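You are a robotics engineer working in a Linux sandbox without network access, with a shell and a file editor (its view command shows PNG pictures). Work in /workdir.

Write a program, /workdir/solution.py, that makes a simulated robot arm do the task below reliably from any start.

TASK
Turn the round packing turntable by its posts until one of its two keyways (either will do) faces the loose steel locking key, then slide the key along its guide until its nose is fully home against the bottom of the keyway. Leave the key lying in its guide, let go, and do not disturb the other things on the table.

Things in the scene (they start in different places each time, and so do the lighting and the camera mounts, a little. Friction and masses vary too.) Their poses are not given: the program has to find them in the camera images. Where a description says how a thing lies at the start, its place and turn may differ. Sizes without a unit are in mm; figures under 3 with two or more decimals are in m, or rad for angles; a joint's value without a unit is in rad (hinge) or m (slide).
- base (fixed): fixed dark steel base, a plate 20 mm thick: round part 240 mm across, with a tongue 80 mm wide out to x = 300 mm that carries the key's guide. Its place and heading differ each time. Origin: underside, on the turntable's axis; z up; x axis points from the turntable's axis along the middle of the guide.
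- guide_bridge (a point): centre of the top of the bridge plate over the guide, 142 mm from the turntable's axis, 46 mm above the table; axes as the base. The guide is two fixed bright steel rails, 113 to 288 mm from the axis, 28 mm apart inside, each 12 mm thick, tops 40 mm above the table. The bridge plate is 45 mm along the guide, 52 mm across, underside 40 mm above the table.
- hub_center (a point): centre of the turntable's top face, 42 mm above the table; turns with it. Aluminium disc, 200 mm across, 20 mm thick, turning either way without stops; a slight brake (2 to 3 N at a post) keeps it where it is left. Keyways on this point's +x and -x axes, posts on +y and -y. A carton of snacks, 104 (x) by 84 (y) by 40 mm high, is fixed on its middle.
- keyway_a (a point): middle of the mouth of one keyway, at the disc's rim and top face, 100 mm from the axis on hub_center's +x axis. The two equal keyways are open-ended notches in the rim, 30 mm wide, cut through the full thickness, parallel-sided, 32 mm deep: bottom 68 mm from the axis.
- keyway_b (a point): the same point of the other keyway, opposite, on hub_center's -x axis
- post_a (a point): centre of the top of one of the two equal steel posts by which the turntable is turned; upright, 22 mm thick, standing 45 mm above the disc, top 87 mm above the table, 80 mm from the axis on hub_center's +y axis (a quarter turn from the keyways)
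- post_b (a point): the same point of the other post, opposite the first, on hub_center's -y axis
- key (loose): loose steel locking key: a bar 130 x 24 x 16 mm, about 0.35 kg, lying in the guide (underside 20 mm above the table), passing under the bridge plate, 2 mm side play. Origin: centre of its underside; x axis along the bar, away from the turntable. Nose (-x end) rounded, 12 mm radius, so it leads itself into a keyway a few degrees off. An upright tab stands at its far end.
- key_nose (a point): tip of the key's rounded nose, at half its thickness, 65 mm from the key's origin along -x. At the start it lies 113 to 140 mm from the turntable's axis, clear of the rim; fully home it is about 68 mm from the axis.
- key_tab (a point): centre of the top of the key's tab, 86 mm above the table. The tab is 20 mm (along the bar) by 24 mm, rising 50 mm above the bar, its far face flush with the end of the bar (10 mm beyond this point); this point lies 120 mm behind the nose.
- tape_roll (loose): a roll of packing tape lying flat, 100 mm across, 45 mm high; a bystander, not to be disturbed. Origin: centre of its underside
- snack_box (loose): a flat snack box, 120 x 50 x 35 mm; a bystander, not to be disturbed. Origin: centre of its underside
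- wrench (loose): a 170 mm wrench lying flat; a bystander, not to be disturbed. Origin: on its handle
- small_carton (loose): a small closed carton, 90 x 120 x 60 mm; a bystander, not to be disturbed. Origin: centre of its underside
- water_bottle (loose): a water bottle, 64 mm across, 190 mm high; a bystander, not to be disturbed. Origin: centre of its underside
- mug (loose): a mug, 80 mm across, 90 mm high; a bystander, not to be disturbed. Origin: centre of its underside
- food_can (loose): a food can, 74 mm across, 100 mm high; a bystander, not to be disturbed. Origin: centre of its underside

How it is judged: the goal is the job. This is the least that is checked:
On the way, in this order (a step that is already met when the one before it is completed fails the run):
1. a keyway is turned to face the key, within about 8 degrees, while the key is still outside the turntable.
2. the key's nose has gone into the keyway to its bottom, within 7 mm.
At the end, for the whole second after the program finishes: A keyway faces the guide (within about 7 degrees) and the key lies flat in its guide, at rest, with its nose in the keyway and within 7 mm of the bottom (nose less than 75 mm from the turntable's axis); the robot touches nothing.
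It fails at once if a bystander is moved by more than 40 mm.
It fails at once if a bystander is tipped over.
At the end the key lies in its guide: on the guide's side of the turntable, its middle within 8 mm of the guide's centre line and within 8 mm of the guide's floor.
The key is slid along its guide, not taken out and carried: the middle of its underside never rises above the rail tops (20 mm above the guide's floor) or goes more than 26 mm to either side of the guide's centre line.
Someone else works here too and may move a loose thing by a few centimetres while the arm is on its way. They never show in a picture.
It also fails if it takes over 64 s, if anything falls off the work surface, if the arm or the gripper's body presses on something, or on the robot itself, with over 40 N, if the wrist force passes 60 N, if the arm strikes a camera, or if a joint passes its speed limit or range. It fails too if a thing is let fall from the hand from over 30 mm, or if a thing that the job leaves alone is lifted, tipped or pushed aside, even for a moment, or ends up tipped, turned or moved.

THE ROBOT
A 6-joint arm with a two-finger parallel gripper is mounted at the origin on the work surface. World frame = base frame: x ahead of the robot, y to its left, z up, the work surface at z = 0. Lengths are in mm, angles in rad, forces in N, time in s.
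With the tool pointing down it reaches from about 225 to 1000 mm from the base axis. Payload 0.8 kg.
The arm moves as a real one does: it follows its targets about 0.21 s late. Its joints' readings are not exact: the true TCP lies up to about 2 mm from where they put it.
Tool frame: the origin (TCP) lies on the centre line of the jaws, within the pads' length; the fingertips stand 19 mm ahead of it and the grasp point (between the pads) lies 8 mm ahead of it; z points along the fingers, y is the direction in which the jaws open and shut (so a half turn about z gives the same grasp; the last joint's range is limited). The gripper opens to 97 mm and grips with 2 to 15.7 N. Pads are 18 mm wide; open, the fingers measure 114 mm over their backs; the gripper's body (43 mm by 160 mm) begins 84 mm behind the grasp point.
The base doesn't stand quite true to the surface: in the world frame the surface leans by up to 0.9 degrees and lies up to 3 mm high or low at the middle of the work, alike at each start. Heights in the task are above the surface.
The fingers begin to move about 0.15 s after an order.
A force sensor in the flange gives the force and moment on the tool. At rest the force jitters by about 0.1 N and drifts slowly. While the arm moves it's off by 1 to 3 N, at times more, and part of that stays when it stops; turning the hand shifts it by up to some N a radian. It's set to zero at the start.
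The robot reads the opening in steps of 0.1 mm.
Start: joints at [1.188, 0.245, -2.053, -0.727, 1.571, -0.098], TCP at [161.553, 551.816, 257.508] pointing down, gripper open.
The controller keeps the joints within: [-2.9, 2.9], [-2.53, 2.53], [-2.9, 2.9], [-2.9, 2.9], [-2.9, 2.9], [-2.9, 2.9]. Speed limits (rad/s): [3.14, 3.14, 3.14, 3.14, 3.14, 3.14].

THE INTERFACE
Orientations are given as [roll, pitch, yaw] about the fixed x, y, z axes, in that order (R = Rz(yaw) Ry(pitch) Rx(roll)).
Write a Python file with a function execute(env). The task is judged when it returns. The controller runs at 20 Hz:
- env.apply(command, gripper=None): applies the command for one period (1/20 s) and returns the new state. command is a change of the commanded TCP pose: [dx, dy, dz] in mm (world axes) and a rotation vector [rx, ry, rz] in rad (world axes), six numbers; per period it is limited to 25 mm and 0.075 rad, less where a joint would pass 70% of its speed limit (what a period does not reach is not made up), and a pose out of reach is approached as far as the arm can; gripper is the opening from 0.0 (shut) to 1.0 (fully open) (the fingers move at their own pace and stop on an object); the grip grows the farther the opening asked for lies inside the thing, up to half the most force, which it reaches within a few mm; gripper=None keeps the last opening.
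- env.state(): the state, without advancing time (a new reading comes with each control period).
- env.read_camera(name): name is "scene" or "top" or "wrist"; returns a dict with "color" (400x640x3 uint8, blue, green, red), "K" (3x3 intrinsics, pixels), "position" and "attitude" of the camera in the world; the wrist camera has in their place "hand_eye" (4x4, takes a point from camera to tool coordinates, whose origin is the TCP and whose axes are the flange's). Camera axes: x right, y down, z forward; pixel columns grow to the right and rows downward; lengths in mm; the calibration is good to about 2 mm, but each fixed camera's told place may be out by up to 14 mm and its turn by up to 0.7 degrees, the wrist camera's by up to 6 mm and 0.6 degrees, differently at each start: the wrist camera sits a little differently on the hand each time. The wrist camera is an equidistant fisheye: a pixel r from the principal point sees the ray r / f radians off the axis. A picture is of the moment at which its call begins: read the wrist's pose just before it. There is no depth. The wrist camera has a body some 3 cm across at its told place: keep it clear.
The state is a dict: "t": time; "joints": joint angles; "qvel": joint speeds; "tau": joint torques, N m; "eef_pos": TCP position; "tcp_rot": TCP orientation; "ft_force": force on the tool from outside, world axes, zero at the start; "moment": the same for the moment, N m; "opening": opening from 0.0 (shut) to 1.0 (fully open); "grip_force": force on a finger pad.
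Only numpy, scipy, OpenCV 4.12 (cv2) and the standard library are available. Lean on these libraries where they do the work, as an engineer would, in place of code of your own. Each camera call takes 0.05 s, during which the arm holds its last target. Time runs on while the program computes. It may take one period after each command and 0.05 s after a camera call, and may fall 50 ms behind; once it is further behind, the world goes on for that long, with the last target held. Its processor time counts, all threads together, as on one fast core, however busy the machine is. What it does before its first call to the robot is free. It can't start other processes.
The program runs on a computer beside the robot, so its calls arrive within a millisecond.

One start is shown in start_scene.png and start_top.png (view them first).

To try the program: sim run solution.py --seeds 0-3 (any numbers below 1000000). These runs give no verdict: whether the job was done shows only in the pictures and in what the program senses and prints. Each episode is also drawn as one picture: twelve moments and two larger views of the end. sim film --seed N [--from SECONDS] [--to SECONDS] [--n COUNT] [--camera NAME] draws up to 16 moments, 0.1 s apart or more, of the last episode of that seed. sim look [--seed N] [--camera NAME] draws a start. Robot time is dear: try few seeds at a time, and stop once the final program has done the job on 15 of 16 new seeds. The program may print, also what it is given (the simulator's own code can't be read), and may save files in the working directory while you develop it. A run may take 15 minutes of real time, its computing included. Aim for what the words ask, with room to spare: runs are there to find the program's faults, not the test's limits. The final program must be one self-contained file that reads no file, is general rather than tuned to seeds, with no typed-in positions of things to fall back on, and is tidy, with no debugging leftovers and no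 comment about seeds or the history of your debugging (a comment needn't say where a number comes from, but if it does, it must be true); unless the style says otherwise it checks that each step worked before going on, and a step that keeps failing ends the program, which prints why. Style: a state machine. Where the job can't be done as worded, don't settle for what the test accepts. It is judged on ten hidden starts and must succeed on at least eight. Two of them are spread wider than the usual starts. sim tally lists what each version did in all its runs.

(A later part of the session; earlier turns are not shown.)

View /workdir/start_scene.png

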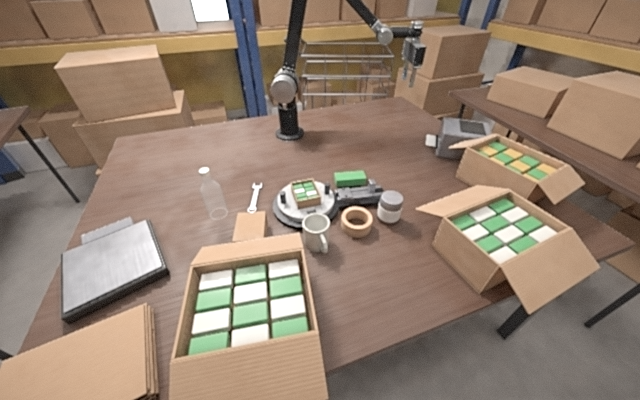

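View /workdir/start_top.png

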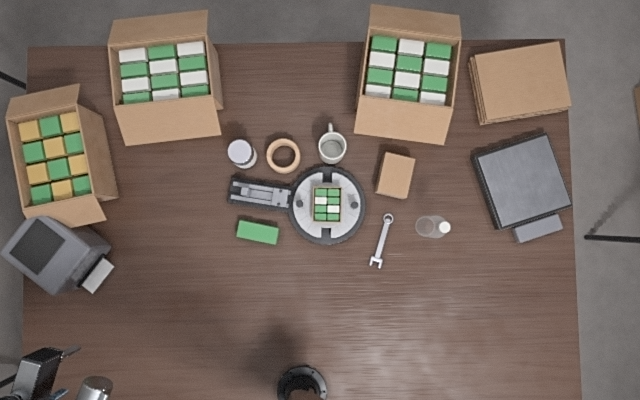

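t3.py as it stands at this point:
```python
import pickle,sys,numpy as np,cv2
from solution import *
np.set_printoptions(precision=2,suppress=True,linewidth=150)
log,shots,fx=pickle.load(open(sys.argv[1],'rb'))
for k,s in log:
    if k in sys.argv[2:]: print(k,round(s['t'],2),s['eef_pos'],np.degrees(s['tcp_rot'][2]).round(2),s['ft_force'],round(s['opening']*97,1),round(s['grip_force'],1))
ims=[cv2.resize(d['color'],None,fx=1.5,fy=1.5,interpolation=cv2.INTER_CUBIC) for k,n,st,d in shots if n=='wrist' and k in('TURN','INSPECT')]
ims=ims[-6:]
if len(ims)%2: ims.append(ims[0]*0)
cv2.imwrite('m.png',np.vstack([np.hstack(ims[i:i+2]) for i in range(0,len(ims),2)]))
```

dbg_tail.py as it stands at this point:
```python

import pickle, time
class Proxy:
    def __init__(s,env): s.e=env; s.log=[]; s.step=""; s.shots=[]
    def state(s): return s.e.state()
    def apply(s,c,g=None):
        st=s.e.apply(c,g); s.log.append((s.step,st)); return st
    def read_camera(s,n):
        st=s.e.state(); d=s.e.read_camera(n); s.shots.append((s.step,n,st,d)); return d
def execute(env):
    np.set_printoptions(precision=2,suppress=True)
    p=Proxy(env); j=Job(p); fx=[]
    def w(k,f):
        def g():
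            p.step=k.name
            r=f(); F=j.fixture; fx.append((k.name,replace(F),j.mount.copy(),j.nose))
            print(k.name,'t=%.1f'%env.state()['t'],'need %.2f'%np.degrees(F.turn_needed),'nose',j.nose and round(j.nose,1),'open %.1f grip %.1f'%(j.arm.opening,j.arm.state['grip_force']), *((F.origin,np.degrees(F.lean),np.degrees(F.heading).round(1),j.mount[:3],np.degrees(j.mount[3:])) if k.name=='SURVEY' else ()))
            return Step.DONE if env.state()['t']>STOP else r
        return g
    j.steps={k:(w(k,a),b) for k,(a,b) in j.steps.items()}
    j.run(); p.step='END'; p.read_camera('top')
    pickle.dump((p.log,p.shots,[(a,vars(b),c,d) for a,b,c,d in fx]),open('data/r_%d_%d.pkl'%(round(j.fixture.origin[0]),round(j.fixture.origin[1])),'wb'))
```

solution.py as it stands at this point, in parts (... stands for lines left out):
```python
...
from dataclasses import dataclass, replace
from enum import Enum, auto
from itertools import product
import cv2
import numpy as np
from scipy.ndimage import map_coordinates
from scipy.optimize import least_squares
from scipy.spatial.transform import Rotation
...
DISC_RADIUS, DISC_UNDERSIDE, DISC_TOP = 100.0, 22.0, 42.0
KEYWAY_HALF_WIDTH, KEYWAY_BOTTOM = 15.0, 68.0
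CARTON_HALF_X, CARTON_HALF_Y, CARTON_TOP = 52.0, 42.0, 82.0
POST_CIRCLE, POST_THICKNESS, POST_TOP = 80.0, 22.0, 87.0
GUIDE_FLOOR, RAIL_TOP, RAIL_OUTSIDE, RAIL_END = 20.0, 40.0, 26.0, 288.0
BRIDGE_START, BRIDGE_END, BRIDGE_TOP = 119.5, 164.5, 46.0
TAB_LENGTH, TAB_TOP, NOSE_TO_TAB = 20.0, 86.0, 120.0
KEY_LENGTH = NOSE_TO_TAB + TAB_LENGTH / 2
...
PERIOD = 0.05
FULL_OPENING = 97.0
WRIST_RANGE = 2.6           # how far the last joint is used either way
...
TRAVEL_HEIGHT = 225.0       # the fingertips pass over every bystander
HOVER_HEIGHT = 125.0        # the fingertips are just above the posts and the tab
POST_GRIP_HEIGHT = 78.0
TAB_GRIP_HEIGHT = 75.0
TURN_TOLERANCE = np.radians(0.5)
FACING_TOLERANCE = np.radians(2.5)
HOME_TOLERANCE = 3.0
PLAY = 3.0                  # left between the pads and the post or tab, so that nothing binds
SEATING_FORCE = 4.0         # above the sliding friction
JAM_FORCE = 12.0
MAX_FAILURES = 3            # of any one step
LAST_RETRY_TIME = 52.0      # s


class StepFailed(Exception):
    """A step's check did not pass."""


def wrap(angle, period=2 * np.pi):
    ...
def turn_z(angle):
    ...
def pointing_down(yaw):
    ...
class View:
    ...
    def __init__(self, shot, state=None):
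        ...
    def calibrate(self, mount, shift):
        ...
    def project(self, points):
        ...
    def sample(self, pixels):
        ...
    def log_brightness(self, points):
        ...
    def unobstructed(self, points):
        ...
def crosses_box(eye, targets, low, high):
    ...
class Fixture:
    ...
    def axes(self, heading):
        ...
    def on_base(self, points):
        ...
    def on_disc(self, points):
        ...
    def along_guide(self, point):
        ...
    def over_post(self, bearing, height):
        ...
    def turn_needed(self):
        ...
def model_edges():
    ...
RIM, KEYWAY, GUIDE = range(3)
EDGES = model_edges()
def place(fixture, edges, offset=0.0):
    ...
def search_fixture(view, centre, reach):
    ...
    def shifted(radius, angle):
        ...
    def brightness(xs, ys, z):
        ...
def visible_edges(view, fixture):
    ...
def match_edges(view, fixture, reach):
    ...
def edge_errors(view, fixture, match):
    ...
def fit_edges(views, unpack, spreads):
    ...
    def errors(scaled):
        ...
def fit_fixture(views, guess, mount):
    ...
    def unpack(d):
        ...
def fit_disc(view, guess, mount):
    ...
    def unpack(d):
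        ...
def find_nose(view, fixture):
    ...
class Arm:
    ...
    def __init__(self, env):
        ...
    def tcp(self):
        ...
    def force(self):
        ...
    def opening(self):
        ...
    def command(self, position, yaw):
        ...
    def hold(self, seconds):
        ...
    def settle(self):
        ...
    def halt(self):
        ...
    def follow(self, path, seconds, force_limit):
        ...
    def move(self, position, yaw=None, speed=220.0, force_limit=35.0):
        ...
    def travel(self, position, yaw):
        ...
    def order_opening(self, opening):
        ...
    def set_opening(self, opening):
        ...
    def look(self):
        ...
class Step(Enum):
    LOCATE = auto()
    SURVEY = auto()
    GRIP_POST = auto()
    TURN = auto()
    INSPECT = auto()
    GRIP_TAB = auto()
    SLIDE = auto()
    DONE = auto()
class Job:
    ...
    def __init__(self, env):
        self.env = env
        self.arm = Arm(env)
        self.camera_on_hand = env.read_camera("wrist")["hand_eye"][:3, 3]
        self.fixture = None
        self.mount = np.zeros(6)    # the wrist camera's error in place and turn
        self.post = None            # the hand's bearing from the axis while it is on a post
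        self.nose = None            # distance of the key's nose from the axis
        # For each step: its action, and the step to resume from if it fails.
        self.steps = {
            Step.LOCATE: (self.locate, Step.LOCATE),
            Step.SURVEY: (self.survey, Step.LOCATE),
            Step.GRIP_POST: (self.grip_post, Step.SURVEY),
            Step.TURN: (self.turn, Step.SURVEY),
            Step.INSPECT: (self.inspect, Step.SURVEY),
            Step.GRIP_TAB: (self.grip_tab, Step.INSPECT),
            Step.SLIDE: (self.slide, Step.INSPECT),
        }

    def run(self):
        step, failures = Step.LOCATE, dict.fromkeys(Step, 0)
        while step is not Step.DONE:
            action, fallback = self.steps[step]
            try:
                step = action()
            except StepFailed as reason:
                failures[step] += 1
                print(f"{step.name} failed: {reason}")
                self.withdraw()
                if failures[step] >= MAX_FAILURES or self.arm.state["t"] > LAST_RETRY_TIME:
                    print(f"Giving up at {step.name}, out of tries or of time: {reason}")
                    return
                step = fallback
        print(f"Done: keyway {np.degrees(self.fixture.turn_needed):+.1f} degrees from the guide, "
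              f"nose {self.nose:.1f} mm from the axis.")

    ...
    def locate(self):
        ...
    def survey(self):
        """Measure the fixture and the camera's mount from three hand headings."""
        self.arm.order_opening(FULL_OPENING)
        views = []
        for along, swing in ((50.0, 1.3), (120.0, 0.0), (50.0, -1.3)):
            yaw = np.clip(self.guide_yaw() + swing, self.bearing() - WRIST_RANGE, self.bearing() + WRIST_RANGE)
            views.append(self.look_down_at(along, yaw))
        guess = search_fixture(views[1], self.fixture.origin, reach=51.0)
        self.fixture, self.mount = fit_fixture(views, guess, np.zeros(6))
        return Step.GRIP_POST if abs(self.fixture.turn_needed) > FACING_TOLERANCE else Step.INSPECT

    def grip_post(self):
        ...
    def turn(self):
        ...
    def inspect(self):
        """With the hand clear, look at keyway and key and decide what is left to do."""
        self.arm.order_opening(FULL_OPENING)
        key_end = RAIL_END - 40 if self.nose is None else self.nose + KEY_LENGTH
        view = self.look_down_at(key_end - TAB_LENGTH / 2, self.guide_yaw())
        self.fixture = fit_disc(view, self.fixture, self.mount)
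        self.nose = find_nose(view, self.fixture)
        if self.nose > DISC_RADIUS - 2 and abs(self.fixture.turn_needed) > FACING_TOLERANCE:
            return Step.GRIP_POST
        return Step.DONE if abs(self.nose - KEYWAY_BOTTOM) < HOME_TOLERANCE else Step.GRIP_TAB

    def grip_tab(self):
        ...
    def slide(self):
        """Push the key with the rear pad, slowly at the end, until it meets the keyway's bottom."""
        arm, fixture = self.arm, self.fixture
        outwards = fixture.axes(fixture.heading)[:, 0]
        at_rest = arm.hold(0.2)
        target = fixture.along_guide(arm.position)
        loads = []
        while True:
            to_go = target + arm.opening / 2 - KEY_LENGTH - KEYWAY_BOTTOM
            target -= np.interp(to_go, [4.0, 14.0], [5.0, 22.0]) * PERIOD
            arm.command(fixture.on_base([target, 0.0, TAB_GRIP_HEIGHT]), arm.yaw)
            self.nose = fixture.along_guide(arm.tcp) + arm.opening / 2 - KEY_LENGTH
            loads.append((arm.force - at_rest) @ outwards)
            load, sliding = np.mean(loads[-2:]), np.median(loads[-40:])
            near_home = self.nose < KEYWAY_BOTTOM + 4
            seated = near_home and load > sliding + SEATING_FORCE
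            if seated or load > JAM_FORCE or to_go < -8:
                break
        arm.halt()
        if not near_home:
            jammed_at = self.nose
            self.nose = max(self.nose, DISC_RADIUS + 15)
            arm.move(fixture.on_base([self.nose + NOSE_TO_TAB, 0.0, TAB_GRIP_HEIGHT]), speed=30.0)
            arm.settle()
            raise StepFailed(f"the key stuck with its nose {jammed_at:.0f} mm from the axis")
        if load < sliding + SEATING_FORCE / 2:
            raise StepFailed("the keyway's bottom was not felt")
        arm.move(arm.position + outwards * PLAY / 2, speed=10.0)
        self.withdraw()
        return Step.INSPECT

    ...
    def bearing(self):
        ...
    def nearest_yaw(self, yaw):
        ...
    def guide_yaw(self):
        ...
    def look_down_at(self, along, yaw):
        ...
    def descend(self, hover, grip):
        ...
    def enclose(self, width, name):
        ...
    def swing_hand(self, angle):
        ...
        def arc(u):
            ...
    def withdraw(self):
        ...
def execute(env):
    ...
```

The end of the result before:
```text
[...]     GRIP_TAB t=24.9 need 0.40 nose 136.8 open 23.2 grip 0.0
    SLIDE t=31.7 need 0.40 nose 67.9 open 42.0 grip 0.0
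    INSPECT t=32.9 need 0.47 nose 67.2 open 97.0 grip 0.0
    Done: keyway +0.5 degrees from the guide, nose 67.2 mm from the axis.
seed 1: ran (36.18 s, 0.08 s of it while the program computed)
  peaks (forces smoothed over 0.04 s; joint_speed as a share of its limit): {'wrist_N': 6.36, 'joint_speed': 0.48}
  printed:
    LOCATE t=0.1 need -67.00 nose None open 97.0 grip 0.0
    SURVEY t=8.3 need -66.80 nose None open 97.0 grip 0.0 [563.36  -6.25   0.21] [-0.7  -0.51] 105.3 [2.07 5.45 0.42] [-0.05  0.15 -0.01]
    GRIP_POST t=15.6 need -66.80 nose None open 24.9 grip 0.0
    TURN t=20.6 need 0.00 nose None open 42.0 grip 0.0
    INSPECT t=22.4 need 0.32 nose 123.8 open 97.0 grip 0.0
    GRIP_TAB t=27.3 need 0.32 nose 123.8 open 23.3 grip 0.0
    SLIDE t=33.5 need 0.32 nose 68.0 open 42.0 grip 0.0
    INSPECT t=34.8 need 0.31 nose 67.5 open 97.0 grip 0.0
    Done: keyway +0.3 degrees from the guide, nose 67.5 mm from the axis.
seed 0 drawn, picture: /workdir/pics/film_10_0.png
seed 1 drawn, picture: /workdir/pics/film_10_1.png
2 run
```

```bash
cd /workdir; python3 t3.py data/r_563_-6.pkl SLIDE GRIP_TAB | awk 'NR%2' | tail -95
```

View /workdir/m.png

```text
GRIP_TAB 24.13 [500.74 233.3  135.11] 15.34 [-5.89  0.08  0.4 ] 97.0 0.0
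GRIP_TAB 24.23 [499.96 233.03 127.87] 15.34 [-5.05 -0.19  0.13] 97.0 0.0
GRIP_TAB 24.33 [499.1  232.73 125.22] 15.39 [-4.77 -0.85  0.25] 97.0 0.0
GRIP_TAB 24.43 [498.58 232.55 124.25] 15.43 [-5.18 -0.28  0.02] 97.0 0.0
GRIP_TAB 24.53 [498.23 232.43 123.28] 15.45 [-4.69 -0.08 -0.03] 97.0 0.0
GRIP_TAB 24.63 [497.96 232.34 121.58] 15.47 [-4.58 -0.27 -0.1 ] 97.0 0.0
GRIP_TAB 24.73 [497.83 232.09 118.99] 15.46 [-4.46 -0.01  0.3 ] 97.0 0.0
GRIP_TAB 24.83 [497.95 231.51 115.55] 15.41 [-4.86 -0.32 -0.05] 97.0 0.0
GRIP_TAB 24.93 [498.07 231.06 111.37] 15.37 [-4.3  -0.12 -0.08] 97.0 0.0
GRIP_TAB 25.03 [498.15 230.75 106.62] 15.34 [-4.29 -0.65  0.04] 97.0 0.0
GRIP_TAB 25.13 [498.2  230.57 101.5 ] 15.33 [-4.22  0.17  0.6 ] 97.0 0.0
GRIP_TAB 25.23 [498.24 230.45  96.21] 15.33 [-4.98 -0.4   0.65] 97.0 0.0
GRIP_TAB 25.33 [498.27 230.37  91.02] 15.33 [-4.86 -0.27  0.08] 97.0 0.0
GRIP_TAB 25.43 [498.29 230.31  86.13] 15.33 [-4.84 -0.55  0.96] 97.0 0.0
GRIP_TAB 25.53 [498.31 230.26  81.77] 15.33 [-4.49 -0.71 -0.53] 97.0 0.0
GRIP_TAB 25.63 [498.33 230.21  78.16] 15.33 [-4.78 -1.06  0.17] 97.0 0.0
GRIP_TAB 25.73 [498.33 230.18  75.44] 15.33 [-4.13 -0.79  0.24] 97.0 0.0
GRIP_TAB 25.83 [498.35 230.16  73.76] 15.33 [-4.63 -0.14  0.65] 97.0 0.0
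GRIP_TAB 25.93 [498.4  230.17  73.04] 15.33 [-4.84  0.14  0.4 ] 97.0 0.0
GRIP_TAB 26.03 [498.46 230.19  72.81] 15.33 [-4.7  -0.45  0.41] 97.0 0.0
GRIP_TAB 26.13 [498.48 230.2   72.73] 15.34 [-4.85 -0.49 -0.1 ] 97.0 0.0
GRIP_TAB 26.23 [498.48 230.19  72.67] 15.33 [-4.45 -0.66  0.01] 93.8 0.0
GRIP_TAB 26.33 [498.46 230.19  72.62] 15.33 [-4.46 -0.43  0.14] 80.9 0.0
GRIP_TAB 26.43 [498.45 230.19  72.58] 15.33 [-4.63 -0.7  -0.1 ] 66.3 0.0
GRIP_TAB 26.53 [498.43 230.18  72.55] 15.33 [-4.92 -0.69 -0.11] 51.4 0.0
GRIP_TAB 26.63 [498.43 230.18  72.54] 15.34 [-4.85 -0.41  0.02] 36.6 0.0
GRIP_TAB 26.73 [498.43 230.18  72.53] 15.33 [-4.74 -0.53  0.08] 22.4 0.0
GRIP_TAB 26.83 [498.46 230.1   72.53] 15.34 [-4.84 -0.19  0.62] 20.3 7.8
GRIP_TAB 26.93 [498.45 230.09  72.53] 15.34 [-4.68 -0.45  0.58] 20.3 7.8
GRIP_TAB 27.03 [498.46 230.09  72.53] 15.33 [-4.7  -0.23  0.49] 20.3 7.8
GRIP_TAB 27.13 [498.45 230.11  72.53] 15.33 [-4.42 -0.57  0.3 ] 22.0 0.0
GRIP_TAB 27.23 [498.45 230.11  72.53] 15.34 [-4.3  -0.8   0.25] 23.2 0.0
GRIP_TAB 27.33 [498.45 230.11  72.53] 15.33 [-4.56 -0.73  0.21] 23.3 0.0
SLIDE 27.43 [498.45 230.11  72.53] 15.33 [-4.57 -0.7   0.16] 23.3 0.0
SLIDE 27.53 [498.44 230.11  72.53] 15.33 [-4.63 -0.33  0.08] 23.3 0.0
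SLIDE 27.63 [498.45 230.11  72.53] 15.33 [-4.57 -0.49  0.26] 23.3 0.0
SLIDE 27.73 [498.8  229.36  72.53] 15.35 [-4.86 -0.47  0.19] 23.3 0.0
SLIDE 27.83 [499.21 227.91  72.49] 15.35 [-4.86  0.73  1.16] 23.3 0.4
SLIDE 27.93 [499.54 225.97  72.27] 15.35 [-5.04  1.03  0.81] 23.3 0.4
SLIDE 28.03 [500.03 223.85  72.09] 15.35 [-4.61  0.79  1.08] 23.3 0.4
SLIDE 28.13 [500.55 221.69  71.93] 15.34 [-4.35  0.92  1.09] 23.3 0.4
SLIDE 28.23 [501.07 219.53  71.77] 15.34 [-4.39  0.35  0.39] 23.3 0.4
SLIDE 28.33 [501.59 217.37  71.61] 15.33 [-4.4   0.02  0.64] 23.3 0.4
SLIDE 28.43 [502.11 215.24  71.47] 15.33 [-5.45 -0.18  0.53] 23.3 0.4
SLIDE 28.53 [502.63 213.1   71.32] 15.33 [-5.08  0.48  1.15] 23.3 0.4
SLIDE 28.63 [503.16 210.97  71.19] 15.33 [-5.31  0.36  0.55] 23.3 0.4
SLIDE 28.73 [503.69 208.83  71.06] 15.33 [-5.33  0.83  0.59] 23.3 0.4
SLIDE 28.83 [504.17 206.64  71.09] 15.33 [-4.93  0.69 -0.91] 23.3 0.3
SLIDE 28.93 [504.72 204.47  71.59] 15.33 [-4.92  0.67 -0.81] 23.3 0.3
SLIDE 29.03 [505.62 202.45  72.24] 15.33 [-4.48  0.53 -0.  ] 23.3 0.3
SLIDE 29.13 [506.38 200.4   72.63] 15.33 [-4.75  0.76 -0.66] 23.3 0.3
SLIDE 29.23 [507.05 198.32  72.83] 15.33 [-5.23  0.32 -0.88] 23.3 0.3
SLIDE 29.33 [507.68 196.21  72.94] 15.33 [-5.8  -0.28 -0.54] 23.3 0.3
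SLIDE 29.43 [508.28 194.1   73.01] 15.33 [-4.96  0.45 -0.71] 23.3 0.3
SLIDE 29.53 [508.87 191.98  73.05] 15.33 [-4.48  0.36 -0.46] 23.3 0.3
SLIDE 29.63 [509.43 189.94  73.09] 15.33 [-4.37 -0.11 -0.42] 23.3 0.3
SLIDE 29.73 [510.01 187.89  73.13] 15.33 [-5.21  0.34 -0.77] 23.3 0.3
SLIDE 29.83 [510.52 186.02  73.16] 15.33 [-5.17  0.23 -0.65] 23.3 0.3
SLIDE 29.93 [510.97 184.4   73.19] 15.33 [-5.02  0.18 -0.76] 23.3 0.3
SLIDE 30.03 [511.35 183.02  73.22] 15.33 [-5.14  0.24 -0.55] 23.3 0.3
SLIDE 30.13 [511.67 181.86  73.23] 15.33 [-5.25  0.45 -0.7 ] 23.3 0.3
SLIDE 30.23 [511.94 180.88  73.25] 15.33 [-5.1   0.89 -0.71] 23.3 0.3
SLIDE 30.33 [512.16 180.07  73.26] 15.33 [-5.34  0.62 -0.63] 23.3 0.3
SLIDE 30.43 [512.35 179.39  73.27] 15.33 [-4.36  0.77 -0.62] 23.3 0.3
SLIDE 30.53 [512.51 178.81  73.28] 15.33 [-4.75  1.07 -0.72] 23.3 0.3
SLIDE 30.63 [512.65 178.29  73.29] 15.34 [-4.56  0.56 -0.64] 23.3 0.3
SLIDE 30.73 [512.79 177.79  73.29] 15.34 [-4.99  1.14 -0.75] 23.3 0.3
SLIDE 30.83 [512.92 177.29  73.31] 15.34 [-4.63  0.54 -0.43] 23.3 0.3
SLIDE 30.93 [513.06 176.81  73.31] 15.34 [-4.52  0.49 -0.68] 23.3 0.3
SLIDE 31.03 [513.19 176.32  73.32] 15.34 [-4.87  0.29 -0.72] 23.3 0.3
SLIDE 31.13 [513.33 175.83  73.33] 15.33 [-4.9   0.54 -0.65] 23.3 0.3
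SLIDE 31.23 [513.46 175.35  73.33] 15.33 [-5.24  0.48 -0.51] 23.3 0.3
SLIDE 31.33 [513.59 174.87  73.34] 15.33 [-5.18  0.21 -0.92] 23.3 0.3
SLIDE 31.43 [513.66 174.61  73.33] 15.34 [-5.22  0.73 -0.43] 23.3 0.7
SLIDE 31.53 [513.65 174.55  73.32] 15.36 [-5.66  2.12 -0.51] 23.3 1.4
SLIDE 31.63 [513.64 174.5   73.3 ] 15.39 [-6.23  3.74  0.08] 23.3 2.1
SLIDE 31.73 [513.67 174.44  73.3 ] 15.42 [-7.16  5.28  0.49] 23.3 3.0
SLIDE 31.83 [513.69 174.42  73.31] 15.43 [-7.17  5.98  0.49] 23.3 3.2
SLIDE 31.93 [513.82 174.35  73.69] 15.43 [-6.45  4.73 -0.73] 23.3 2.5
SLIDE 32.03 [513.92 174.3   73.99] 15.36 [-6.18  3.67 -0.97] 23.3 2.0
SLIDE 32.13 [513.95 174.27  74.05] 15.22 [-6.32  4.16 -0.73] 23.3 2.3
SLIDE 32.23 [514.24 173.06  74.07] 15.13 [-5.43 -0.6   0.04] 32.5 0.0
SLIDE 32.33 [514.06 173.15  73.95] 15.1 [-5.01 -0.34  0.06] 40.8 0.0
SLIDE 32.43 [513.68 173.93  73.86] 15.17 [-5.32  0.23  0.18] 41.9 0.0
SLIDE 32.53 [513.35 174.69  73.82] 15.24 [-5.46 -0.38  0.16] 42.0 0.0
SLIDE 32.63 [513.07 175.41  73.78] 15.29 [-5.22 -0.68  0.19] 42.0 0.0
SLIDE 32.73 [512.76 175.77  74.02] 15.32 [-5.33 -0.98  0.29] 42.0 0.0
SLIDE 32.83 [512.13 175.84  76.92] 15.33 [-4.82 -0.63 -0.2 ] 42.0 0.0
SLIDE 32.93 [510.98 175.67  85.  ] 15.34 [-5.23  0.02  0.57] 42.0 0.0
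SLIDE 33.03 [510.63 175.61  99.37] 15.34 [-5.82 -0.04 -0.36] 42.0 0.0
SLIDE 33.13 [511.06 175.73 118.95] 15.34 [-5.25 -1.06 -0.49] 42.0 0.0
SLIDE 33.23 [511.51 175.85 141.65] 15.34 [-5.   -1.18  1.37] 42.0 0.0
SLIDE 33.33 [511.89 175.96 165.16] 15.35 [-4.28 -1.19  0.44] 42.0 0.0
SLIDE 33.43 [512.11 176.04 186.98] 15.35 [-5.69  0.76  0.65] 42.0 0.0
SLIDE 33.53 [512.17 176.07 204.71] 15.35 [-6.54  0.12  0.16] 42.0 0.0
```

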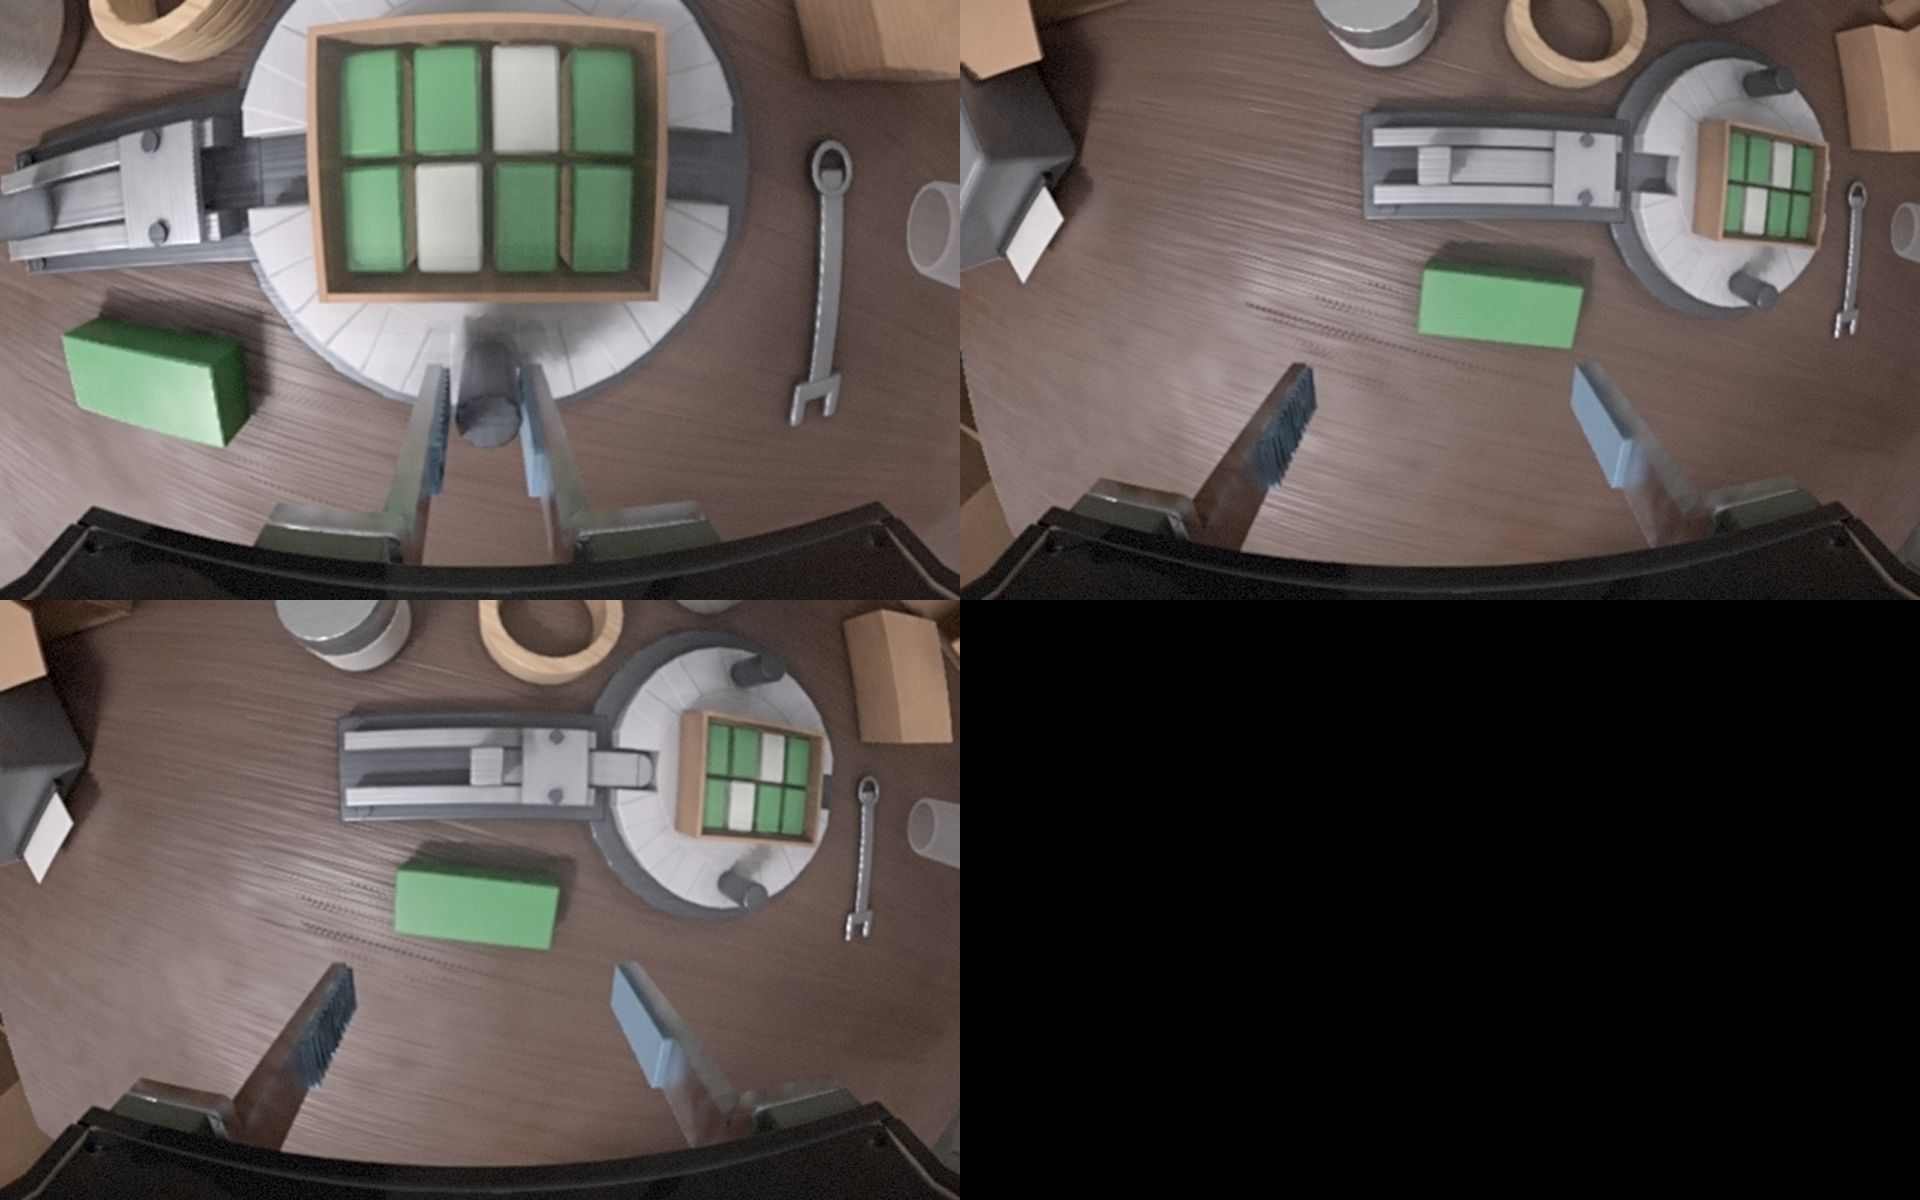

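```bash
cd /workdir; python3 - <<'E'
s=open('solution.py').read()
def rep(a,b):
    global s
    assert s.count(a)==1,a
    s=s.replace(a,b)
rep("""MAX_FAILURES = 3            # of any one step
LAST_RETRY_TIME = 52.0      # s
""","""MAX_TRIES = 4               # of any one step
TIME_LIMIT = 64.0           # s
""")
a=s.index("        # For each step: its action"); b=s.index("        print(f\"Done:")
s=s[:a]+'''        self.seated = False         # whether the key was felt to meet the keyway's bottom
        # For each step: its action, the step to resume from if it fails, and the seconds it needs.
        self.steps = {
            Step.LOCATE: (self.locate, Step.LOCATE, 1.0),
            Step.SURVEY: (self.survey, Step.LOCATE, 10.0),
            Step.GRIP_POST: (self.grip_post, Step.SURVEY, 18.0),
            Step.TURN: (self.turn, Step.SURVEY, 9.0),
            Step.INSPECT: (self.inspect, Step.SURVEY, 2.5),
            Step.GRIP_TAB: (self.grip_tab, Step.INSPECT, 13.0),
            Step.SLIDE: (self.slide, Step.INSPECT, 7.5),
        }

    def run(self):
        step, tries = Step.LOCATE, dict.fromkeys(Step, 0)
        while step is not Step.DONE:
            action, fallback, seconds = self.steps[step]
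            tries[step] += 1
            if tries[step] > MAX_TRIES or self.arm.state["t"] + seconds > TIME_LIMIT:
                print(f"Giving up: no {'tries' if tries[step] > MAX_TRIES else 'time'} left for {step.name}.")
                self.withdraw()
                return
            try:
                step = action()
            except StepFailed as reason:
                print(f"{step.name} failed: {reason}.")
                self.withdraw()
                step = fallback
'''+s[b:]
rep('''            return Step.GRIP_POST
        return Step.DONE if abs(self.nose - KEYWAY_BOTTOM) < HOME_TOLERANCE else Step.GRIP_TAB
''','''            print(f"The keyway is {np.degrees(self.fixture.turn_needed):+.1f} degrees off; turning again.")
            return Step.GRIP_POST
        if self.seated:
            if abs(self.nose - KEYWAY_BOTTOM) < HOME_TOLERANCE:
                return Step.DONE
            print(f"The nose is seen {self.nose:.1f} mm from the axis; pushing again.")
            self.seated = False
        return Step.GRIP_TAB
''')
rep("        arm.move(arm.position + outwards * PLAY / 2, speed=10.0)\n","        self.seated = True\n")
open('solution.py','w').write(s)
E
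sed -i 's/(w(k,a),b) for k,(a,b)/(w(k,a),b,c) for k,(a,b,c)/' dbg_tail.py; rm data/r_*;(cat solution.py dbg_tail.py; echo STOP=60) > dbg.py; sim run dbg.py --seeds 2-7
cat > t5.py <<'E'
import pickle,glob,numpy as np,cv2
rows=[]
for f in sorted(glob.glob('data/r_*')):
    log,shots,fx=pickle.load(open(f,'rb'))
    T=[d['color'][100:300,170:490] for k,n,st,d in shots if n=='top']
    W=[d['color'][30:230,180:600] for k,n,st,d in shots if k=='INSPECT']
    rows.append(np.hstack([T[0],T[-1],W[0],W[-1]])); print(f)
cv2.imwrite('m.png',np.vstack(rows))
E
python3 t5.py
```

View /workdir/m.png

```text
seed 2: ran (42.1 s, 0.1 s of it while the program computed)
  peaks (forces smoothed over 0.04 s; joint_speed as a share of its limit): {'wrist_N': 5.64, 'joint_speed': 0.5}
  printed:
    LOCATE t=0.1 need 78.00 nose None open 97.0 grip 0.0
    SURVEY t=8.2 need 77.83 nose None open 97.0 grip 0.0 [531.33 -12.08  -0.36] [-0.72 -0.23] 78.0 [ 4.33  0.91 -0.71] [ 0.33  0.04 -0.14]
    GRIP_POST t=12.8 need 77.83 nose None open 24.9 grip 0.0
    TURN failed: the keyway's edges do not fit the wrist picture.
    SURVEY t=25.6 need 0.26 nose None open 97.0 grip 0.0 [531.3  -12.12  -0.36] [-1.16 -0.39] 78.0 [ 4.19  0.61 -0.7 ] [ 0.28  0.08 -0.1 ]
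    INSPECT t=27.9 need 0.16 nose 131.2 open 97.0 grip 0.0
    GRIP_TAB t=33.0 need 0.16 nose 131.2 open 23.2 grip 0.0
    SLIDE t=39.5 need 0.16 nose 66.8 open 42.0 grip 0.0
    INSPECT t=40.8 need 0.04 nose 67.2 open 97.0 grip 0.0
    Done: keyway +0.0 degrees from the guide, nose 67.2 mm from the axis.
seed 3: ran (37.21 s, 0.06 s of it while the program computed)
  peaks (forces smoothed over 0.04 s; joint_speed as a share of its limit): {'wrist_N': 5.98, 'joint_speed': 0.49}
  printed:
    LOCATE t=0.1 need -40.00 nose None open 97.0 grip 0.0
    SURVEY t=8.5 need -40.30 nose None open 97.0 grip 0.0 [579.7  -38.99   1.02] [-0.53 -0.96] 93.6 [-0.02  1.61  1.99] [-0.06  0.06 -0.07]
    GRIP_POST t=15.2 need -40.30 nose None open 25.1 grip 0.0
    TURN t=22.0 need -0.37 nose None open 42.0 grip 0.0
    INSPECT t=23.7 need -0.52 nose 123.8 open 97.0 grip 0.0
    GRIP_TAB t=28.7 need -0.52 nose 123.8 open 23.2 grip 0.0
    SLIDE t=34.6 need -0.52 nose 68.0 open 42.0 grip 0.0
    INSPECT t=35.9 need -0.59 nose 67.2 open 97.0 grip 0.0
    Done: keyway -0.6 degrees from the guide, nose 67.2 mm from the axis.
seed 4: ran (34.55 s)
  peaks (forces smoothed over 0.04 s; joint_speed as a share of its limit): {'wrist_N': 5.42, 'joint_speed': 0.5}
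  printed:
    LOCATE t=0.1 need 76.00 nose None open 97.0 grip 0.0
    SURVEY t=8.6 need 77.01 nose None open 97.0 grip 0.0 [ 507.65 -141.89   -1.22] [-0.78 -0.09] 78.1 [-0.08  1.65 -2.38] [-0.05 -0.05  0.02]
    GRIP_POST t=13.2 need 77.01 nose None open 24.9 grip 0.0
    TURN t=19.3 need -0.09 nose None open 42.0 grip 0.0
    INSPECT t=21.1 need -0.85 nose 122.0 open 97.0 grip 0.0
    GRIP_TAB t=26.1 need -0.85 nose 122.0 open 23.2 grip 0.0
    SLIDE t=32.0 need -0.85 nose 68.0 open 42.0 grip 0.0
    INSPECT t=33.2 need -0.62 nose 67.0 open 97.0 grip 0.0
    Done: keyway -0.6 degrees from the guide, nose 67.0 mm from the axis.
seed 5: ran (37.08 s, 0.07 s of it while the program computed)
  peaks (forces smoothed over 0.04 s; joint_speed as a share of its limit): {'wrist_N': 5.44, 'joint_speed': 0.48}
  printed:
    LOCATE t=0.1 need -35.00 nose None open 97.0 grip 0.0
    SURVEY t=8.6 need -35.49 nose None open 97.0 grip 0.0 [625.85 -42.71  -0.48] [-0.71 -0.36] 84.0 [-2.62  0.25 -0.96] [ 0.19 -0.21 -0.1 ]
    GRIP_POST t=15.1 need -35.49 nose None open 25.1 grip 0.0
    TURN t=21.8 need -0.62 nose None open 42.0 grip 0.0
    INSPECT t=23.6 need -0.73 nose 122.8 open 97.0 grip 0.0
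    GRIP_TAB t=28.6 need -0.73 nose 122.8 open 23.2 grip 0.0
    SLIDE t=34.6 need -0.73 nose 67.8 open 42.0 grip 0.0
    INSPECT t=35.7 need -0.59 nose 67.5 open 97.0 grip 0.0
    Done: keyway -0.6 degrees from the guide, nose 67.5 mm from the axis.
seed 6: ran (35.55 s)
  peaks (forces smoothed over 0.04 s; joint_speed as a share of its limit): {'wrist_N': 5.84, 'joint_speed': 0.48}
  printed:
    LOCATE t=0.1 need 30.00 nose None open 97.0 grip 0.0
    SURVEY t=8.8 need 30.40 nose None open 97.0 grip 0.0 [ 529.06 -145.06    1.94] [-0.39  0.18] 87.3 [0.04 0.15 3.79] [-0.    0.16 -0.03]
    GRIP_POST t=14.1 need 30.40 nose None open 24.9 grip 0.0
    TURN t=20.2 need 0.78 nose None open 42.0 grip 0.0
    INSPECT t=21.9 need 1.09 nose 129.8 open 97.0 grip 0.0
    GRIP_TAB t=26.9 need 1.09 nose 129.8 open 23.2 grip 0.0
    SLIDE t=33.0 need 1.09 nose 68.4 open 42.0 grip 0.0
    INSPECT t=34.2 need 0.83 nose 67.8 open 97.0 grip 0.0
    Done: keyway +0.8 degrees from the guide, nose 67.8 mm from the axis.
seed 7: ran (36.03 s, 0.07 s of it while the program computed)
  peaks (forces smoothed over 0.04 s; joint_speed as a share of its limit): {'wrist_N': 5.66, 'joint_speed': 0.49}
  printed:
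    LOCATE t=0.1 need -66.00 nose None open 97.0 grip 0.0
    SURVEY t=8.1 need -65.58 nose None open 97.0 grip 0.0 [571.06  66.66   0.24] [-0.33 -0.64] 82.6 [0.4  3.39 0.46] [0.09 0.19 0.03]
    GRIP_POST t=15.2 need -65.58 nose None open 25.1 grip 0.0
    TURN t=20.3 need 0.16 nose None open 42.0 grip 0.0
    INSPECT t=22.0 need 0.29 nose 136.2 open 97.0 grip 0.0
    GRIP_TAB t=27.0 need 0.29 nose 136.2 open 23.2 grip 0.0
    SLIDE t=33.5 need 0.29 nose 68.0 open 42.0 grip 0.0
    INSPECT t=34.7 need 0.49 nose 67.8 open 97.0 grip 0.0
    Done: keyway +0.5 degrees from the guide, nose 67.8 mm from the axis.
seed 2 drawn, picture: /workdir/pics/film_16_2.png
seed 3 drawn, picture: /workdir/pics/film_16_3.png
seed 4 drawn, picture: /workdir/pics/film_16_4.png
seed 5 drawn, picture: /workdir/pics/film_16_5.png
seed 6 drawn, picture: /workdir/pics/film_16_6.png
seed 7 drawn, picture: /workdir/pics/film_16_7.png
6 run
data/r_508_-142.pkl
data/r_529_-145.pkl
data/r_531_-12.pkl
data/r_571_67.pkl
data/r_580_-39.pkl
data/r_626_-43.pkl
```

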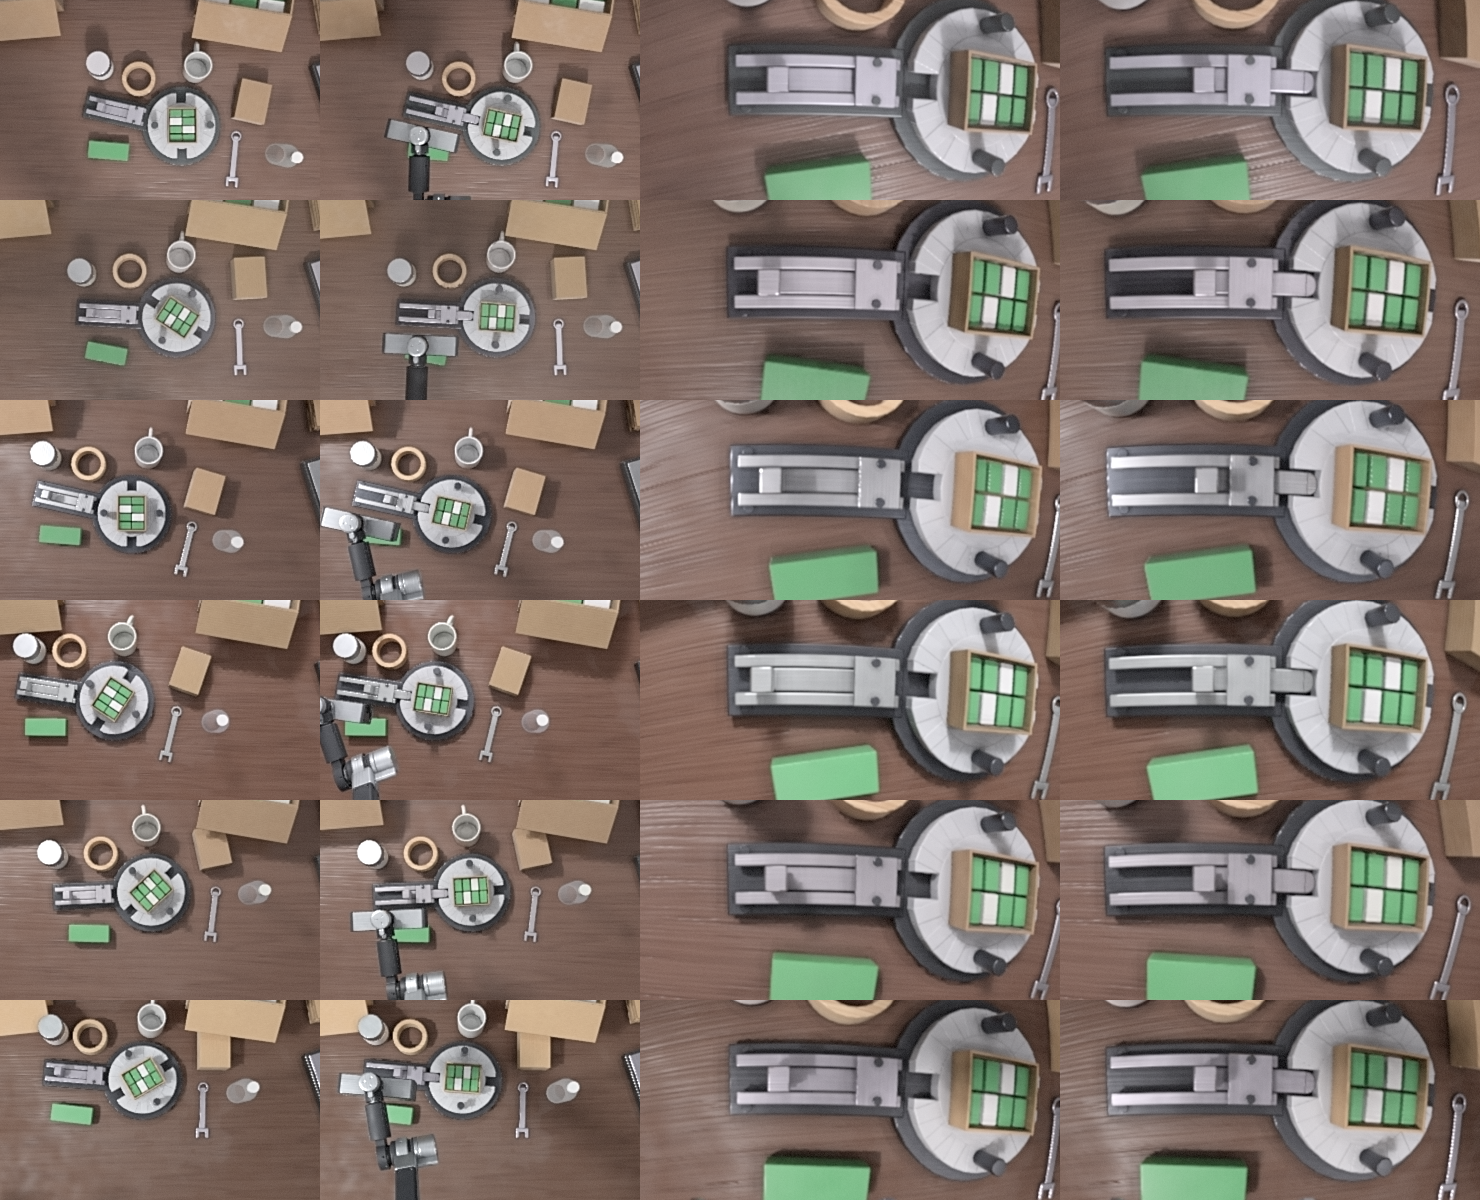

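```bash
cd /workdir; cat > t6.py <<'E'
import pickle,glob,numpy as np,cv2
from solution import *
np.set_printoptions(precision=2,suppress=True,linewidth=170)
for f in sorted(glob.glob('data/r_*')):
    log,shots,fx=pickle.load(open(f,'rb')); print(f)
    F=Fixture(**fx[1][1]); m=fx[1][2]; F.keyway+=F.turn_needed
    for k,n,st,d in shots:
        if k not in('TURN','INSPECT'): continue
        v=View(d,st)
        try: G=fit_disc(v,F,m); ok='ok'
        except StepFailed: G=F; ok='FAIL'
        M=match_edges(v,G,3); e=edge_errors(v,G,M); E_=visible_edges(v,G)
        o=[ '%d/%d'%(((abs(e)<1.5)&(M[0][:,6]==p)).sum(),(E_[:,6]==p).sum()) for p in range(3)]
        kw=M[0][:,6]==1
        print('  ',k,ok,np.degrees(G.turn_needed).round(2),o,'kw err',np.median(e[kw]).round(2),e[kw].std().round(2),end=' ')
        if k=='INSPECT':
            n=find_nose(v,G); print(n,v.sample(v.project(G.on_base([[n+130+x,0,86] for x in range(-40,50,5)]))).round().astype(int))
        else: print()
        if ok=='FAIL': cv2.imwrite('m.png',cv2.resize(d['color'],None,fx=2,fy=2))
E
python3 t6.py
```

```text
data/r_508_-142.pkl
   TURN ok 0.94 ['36/36', '21/28', '58/59'] kw err 0.87 0.58 
   TURN ok -0.09 ['36/36', '17/28', '59/59'] kw err 0.88 0.68 
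   INSPECT ok -0.87 ['26/26', '22/22', '66/66'] kw err 0.0 0.29 122.0 [187 184 177 172 161 186 182 180 118  59  58  65  66  66  71  59  82  88]
   INSPECT ok -0.63 ['40/40', '20/22', '66/66'] kw err 0.25 0.27 67.0 [188 184 124 153 150 184 181 178 112  55  58  62  65  64  64  64  62  62]
data/r_529_-145.pkl
   TURN ok 0.85 ['36/36', '21/26', '56/56'] kw err 0.25 0.89 
   TURN ok -0.84 ['37/37', '19/26', '56/56'] kw err 0.0 0.9 
   TURN ok -0.88 ['39/39', '15/28', '57/57'] kw err 0.25 1.0 
   TURN ok 0.78 ['38/38', '23/26', '58/58'] kw err 0.5 0.81 
   INSPECT ok 1.08 ['25/25', '22/22', '66/66'] kw err 0.0 0.32 129.75 [180 173 165 153 136 175 172 171  90  40  44  53  66  70  81  85  93  94]
   INSPECT ok 0.83 ['37/37', '21/22', '66/66'] kw err 0.25 0.27 67.75 [182 180 128 146 143 182 181 177  98  41  41  46  49  50  53  54  52  52]
data/r_531_-12.pkl
   TURN ok 0.8 ['39/39', '16/28', '59/62'] kw err 1.0 0.52 
   TURN FAIL 0.0 ['38/38', '10/28', '59/62'] kw err 1.37 1.03 
   INSPECT ok 0.17 ['26/26', '22/22', '65/66'] kw err 0.0 0.26 131.75 [124 122 118 109 108 194 201 207 170  93  99 105 117 199  99 106 117 119]
   INSPECT ok 0.05 ['40/40', '22/22', '65/66'] kw err 0.25 0.27 67.75 [126 116  87  86 125 177 181 185 146  77  80  90  94  97 101 106 113 116]
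data/r_571_67.pkl
   TURN ok 0.16 ['38/38', '14/28', '56/57'] kw err -0.25 1.08 
   INSPECT ok 0.3 ['26/26', '22/22', '66/66'] kw err -0.5 0.27 136.25 [196 193 188 175 154 202 200 201 128  59  81 101  84  90  92  95  96  95]
   INSPECT ok 0.5 ['40/40', '22/22', '66/66'] kw err 0.12 0.28 67.75 [188 185 149 165 157 197 195 195 131  57  64  62  65  66  65  68  65  64]
data/r_580_-39.pkl
   TURN ok 0.64 ['37/37', '15/28', '55/56'] kw err 0.25 0.66 
   TURN ok 0.68 ['37/37', '15/28', '57/57'] kw err 0.0 0.29 
   TURN ok -0.55 ['36/36', '15/28', '55/56'] kw err 0.25 0.63 
   TURN ok -0.37 ['38/38', '15/28', '55/56'] kw err 0.5 0.91 
   INSPECT ok -0.52 ['25/25', '22/22', '66/66'] kw err -0.25 0.26 123.75 [180 178 173 128 104 183 183 183 133  82  84  86  88  89  95  82  89  96]
   INSPECT ok -0.59 ['38/38', '22/22', '66/66'] kw err 0.25 0.21 67.25 [172 169 147 107  95 179 179 179 128  81  84  83  88  90  91  88  90  96]
data/r_626_-43.pkl
   TURN ok 0.72 ['35/36', '27/28', '61/62'] kw err 0.25 0.3 
   TURN ok 0.75 ['34/35', '28/30', '63/63'] kw err 0.25 0.39 
   TURN ok -0.59 ['35/36', '22/28', '57/59'] kw err 0.25 0.29 
   TURN ok -0.62 ['36/37', '26/28', '62/62'] kw err 0.5 0.44 
   INSPECT ok -0.74 ['25/25', '22/22', '65/66'] kw err 0.0 0.24 122.75 [157 148 116 107 103 180 185 189 137  85  89  96  99 102 114  86  96 101]
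   INSPECT ok -0.59 ['38/38', '22/22', '66/66'] kw err 0.25 0.26 67.5 [157 137  86  85 105 171 175 179 126  72  76  82  86  90  95  98  98 102]
```

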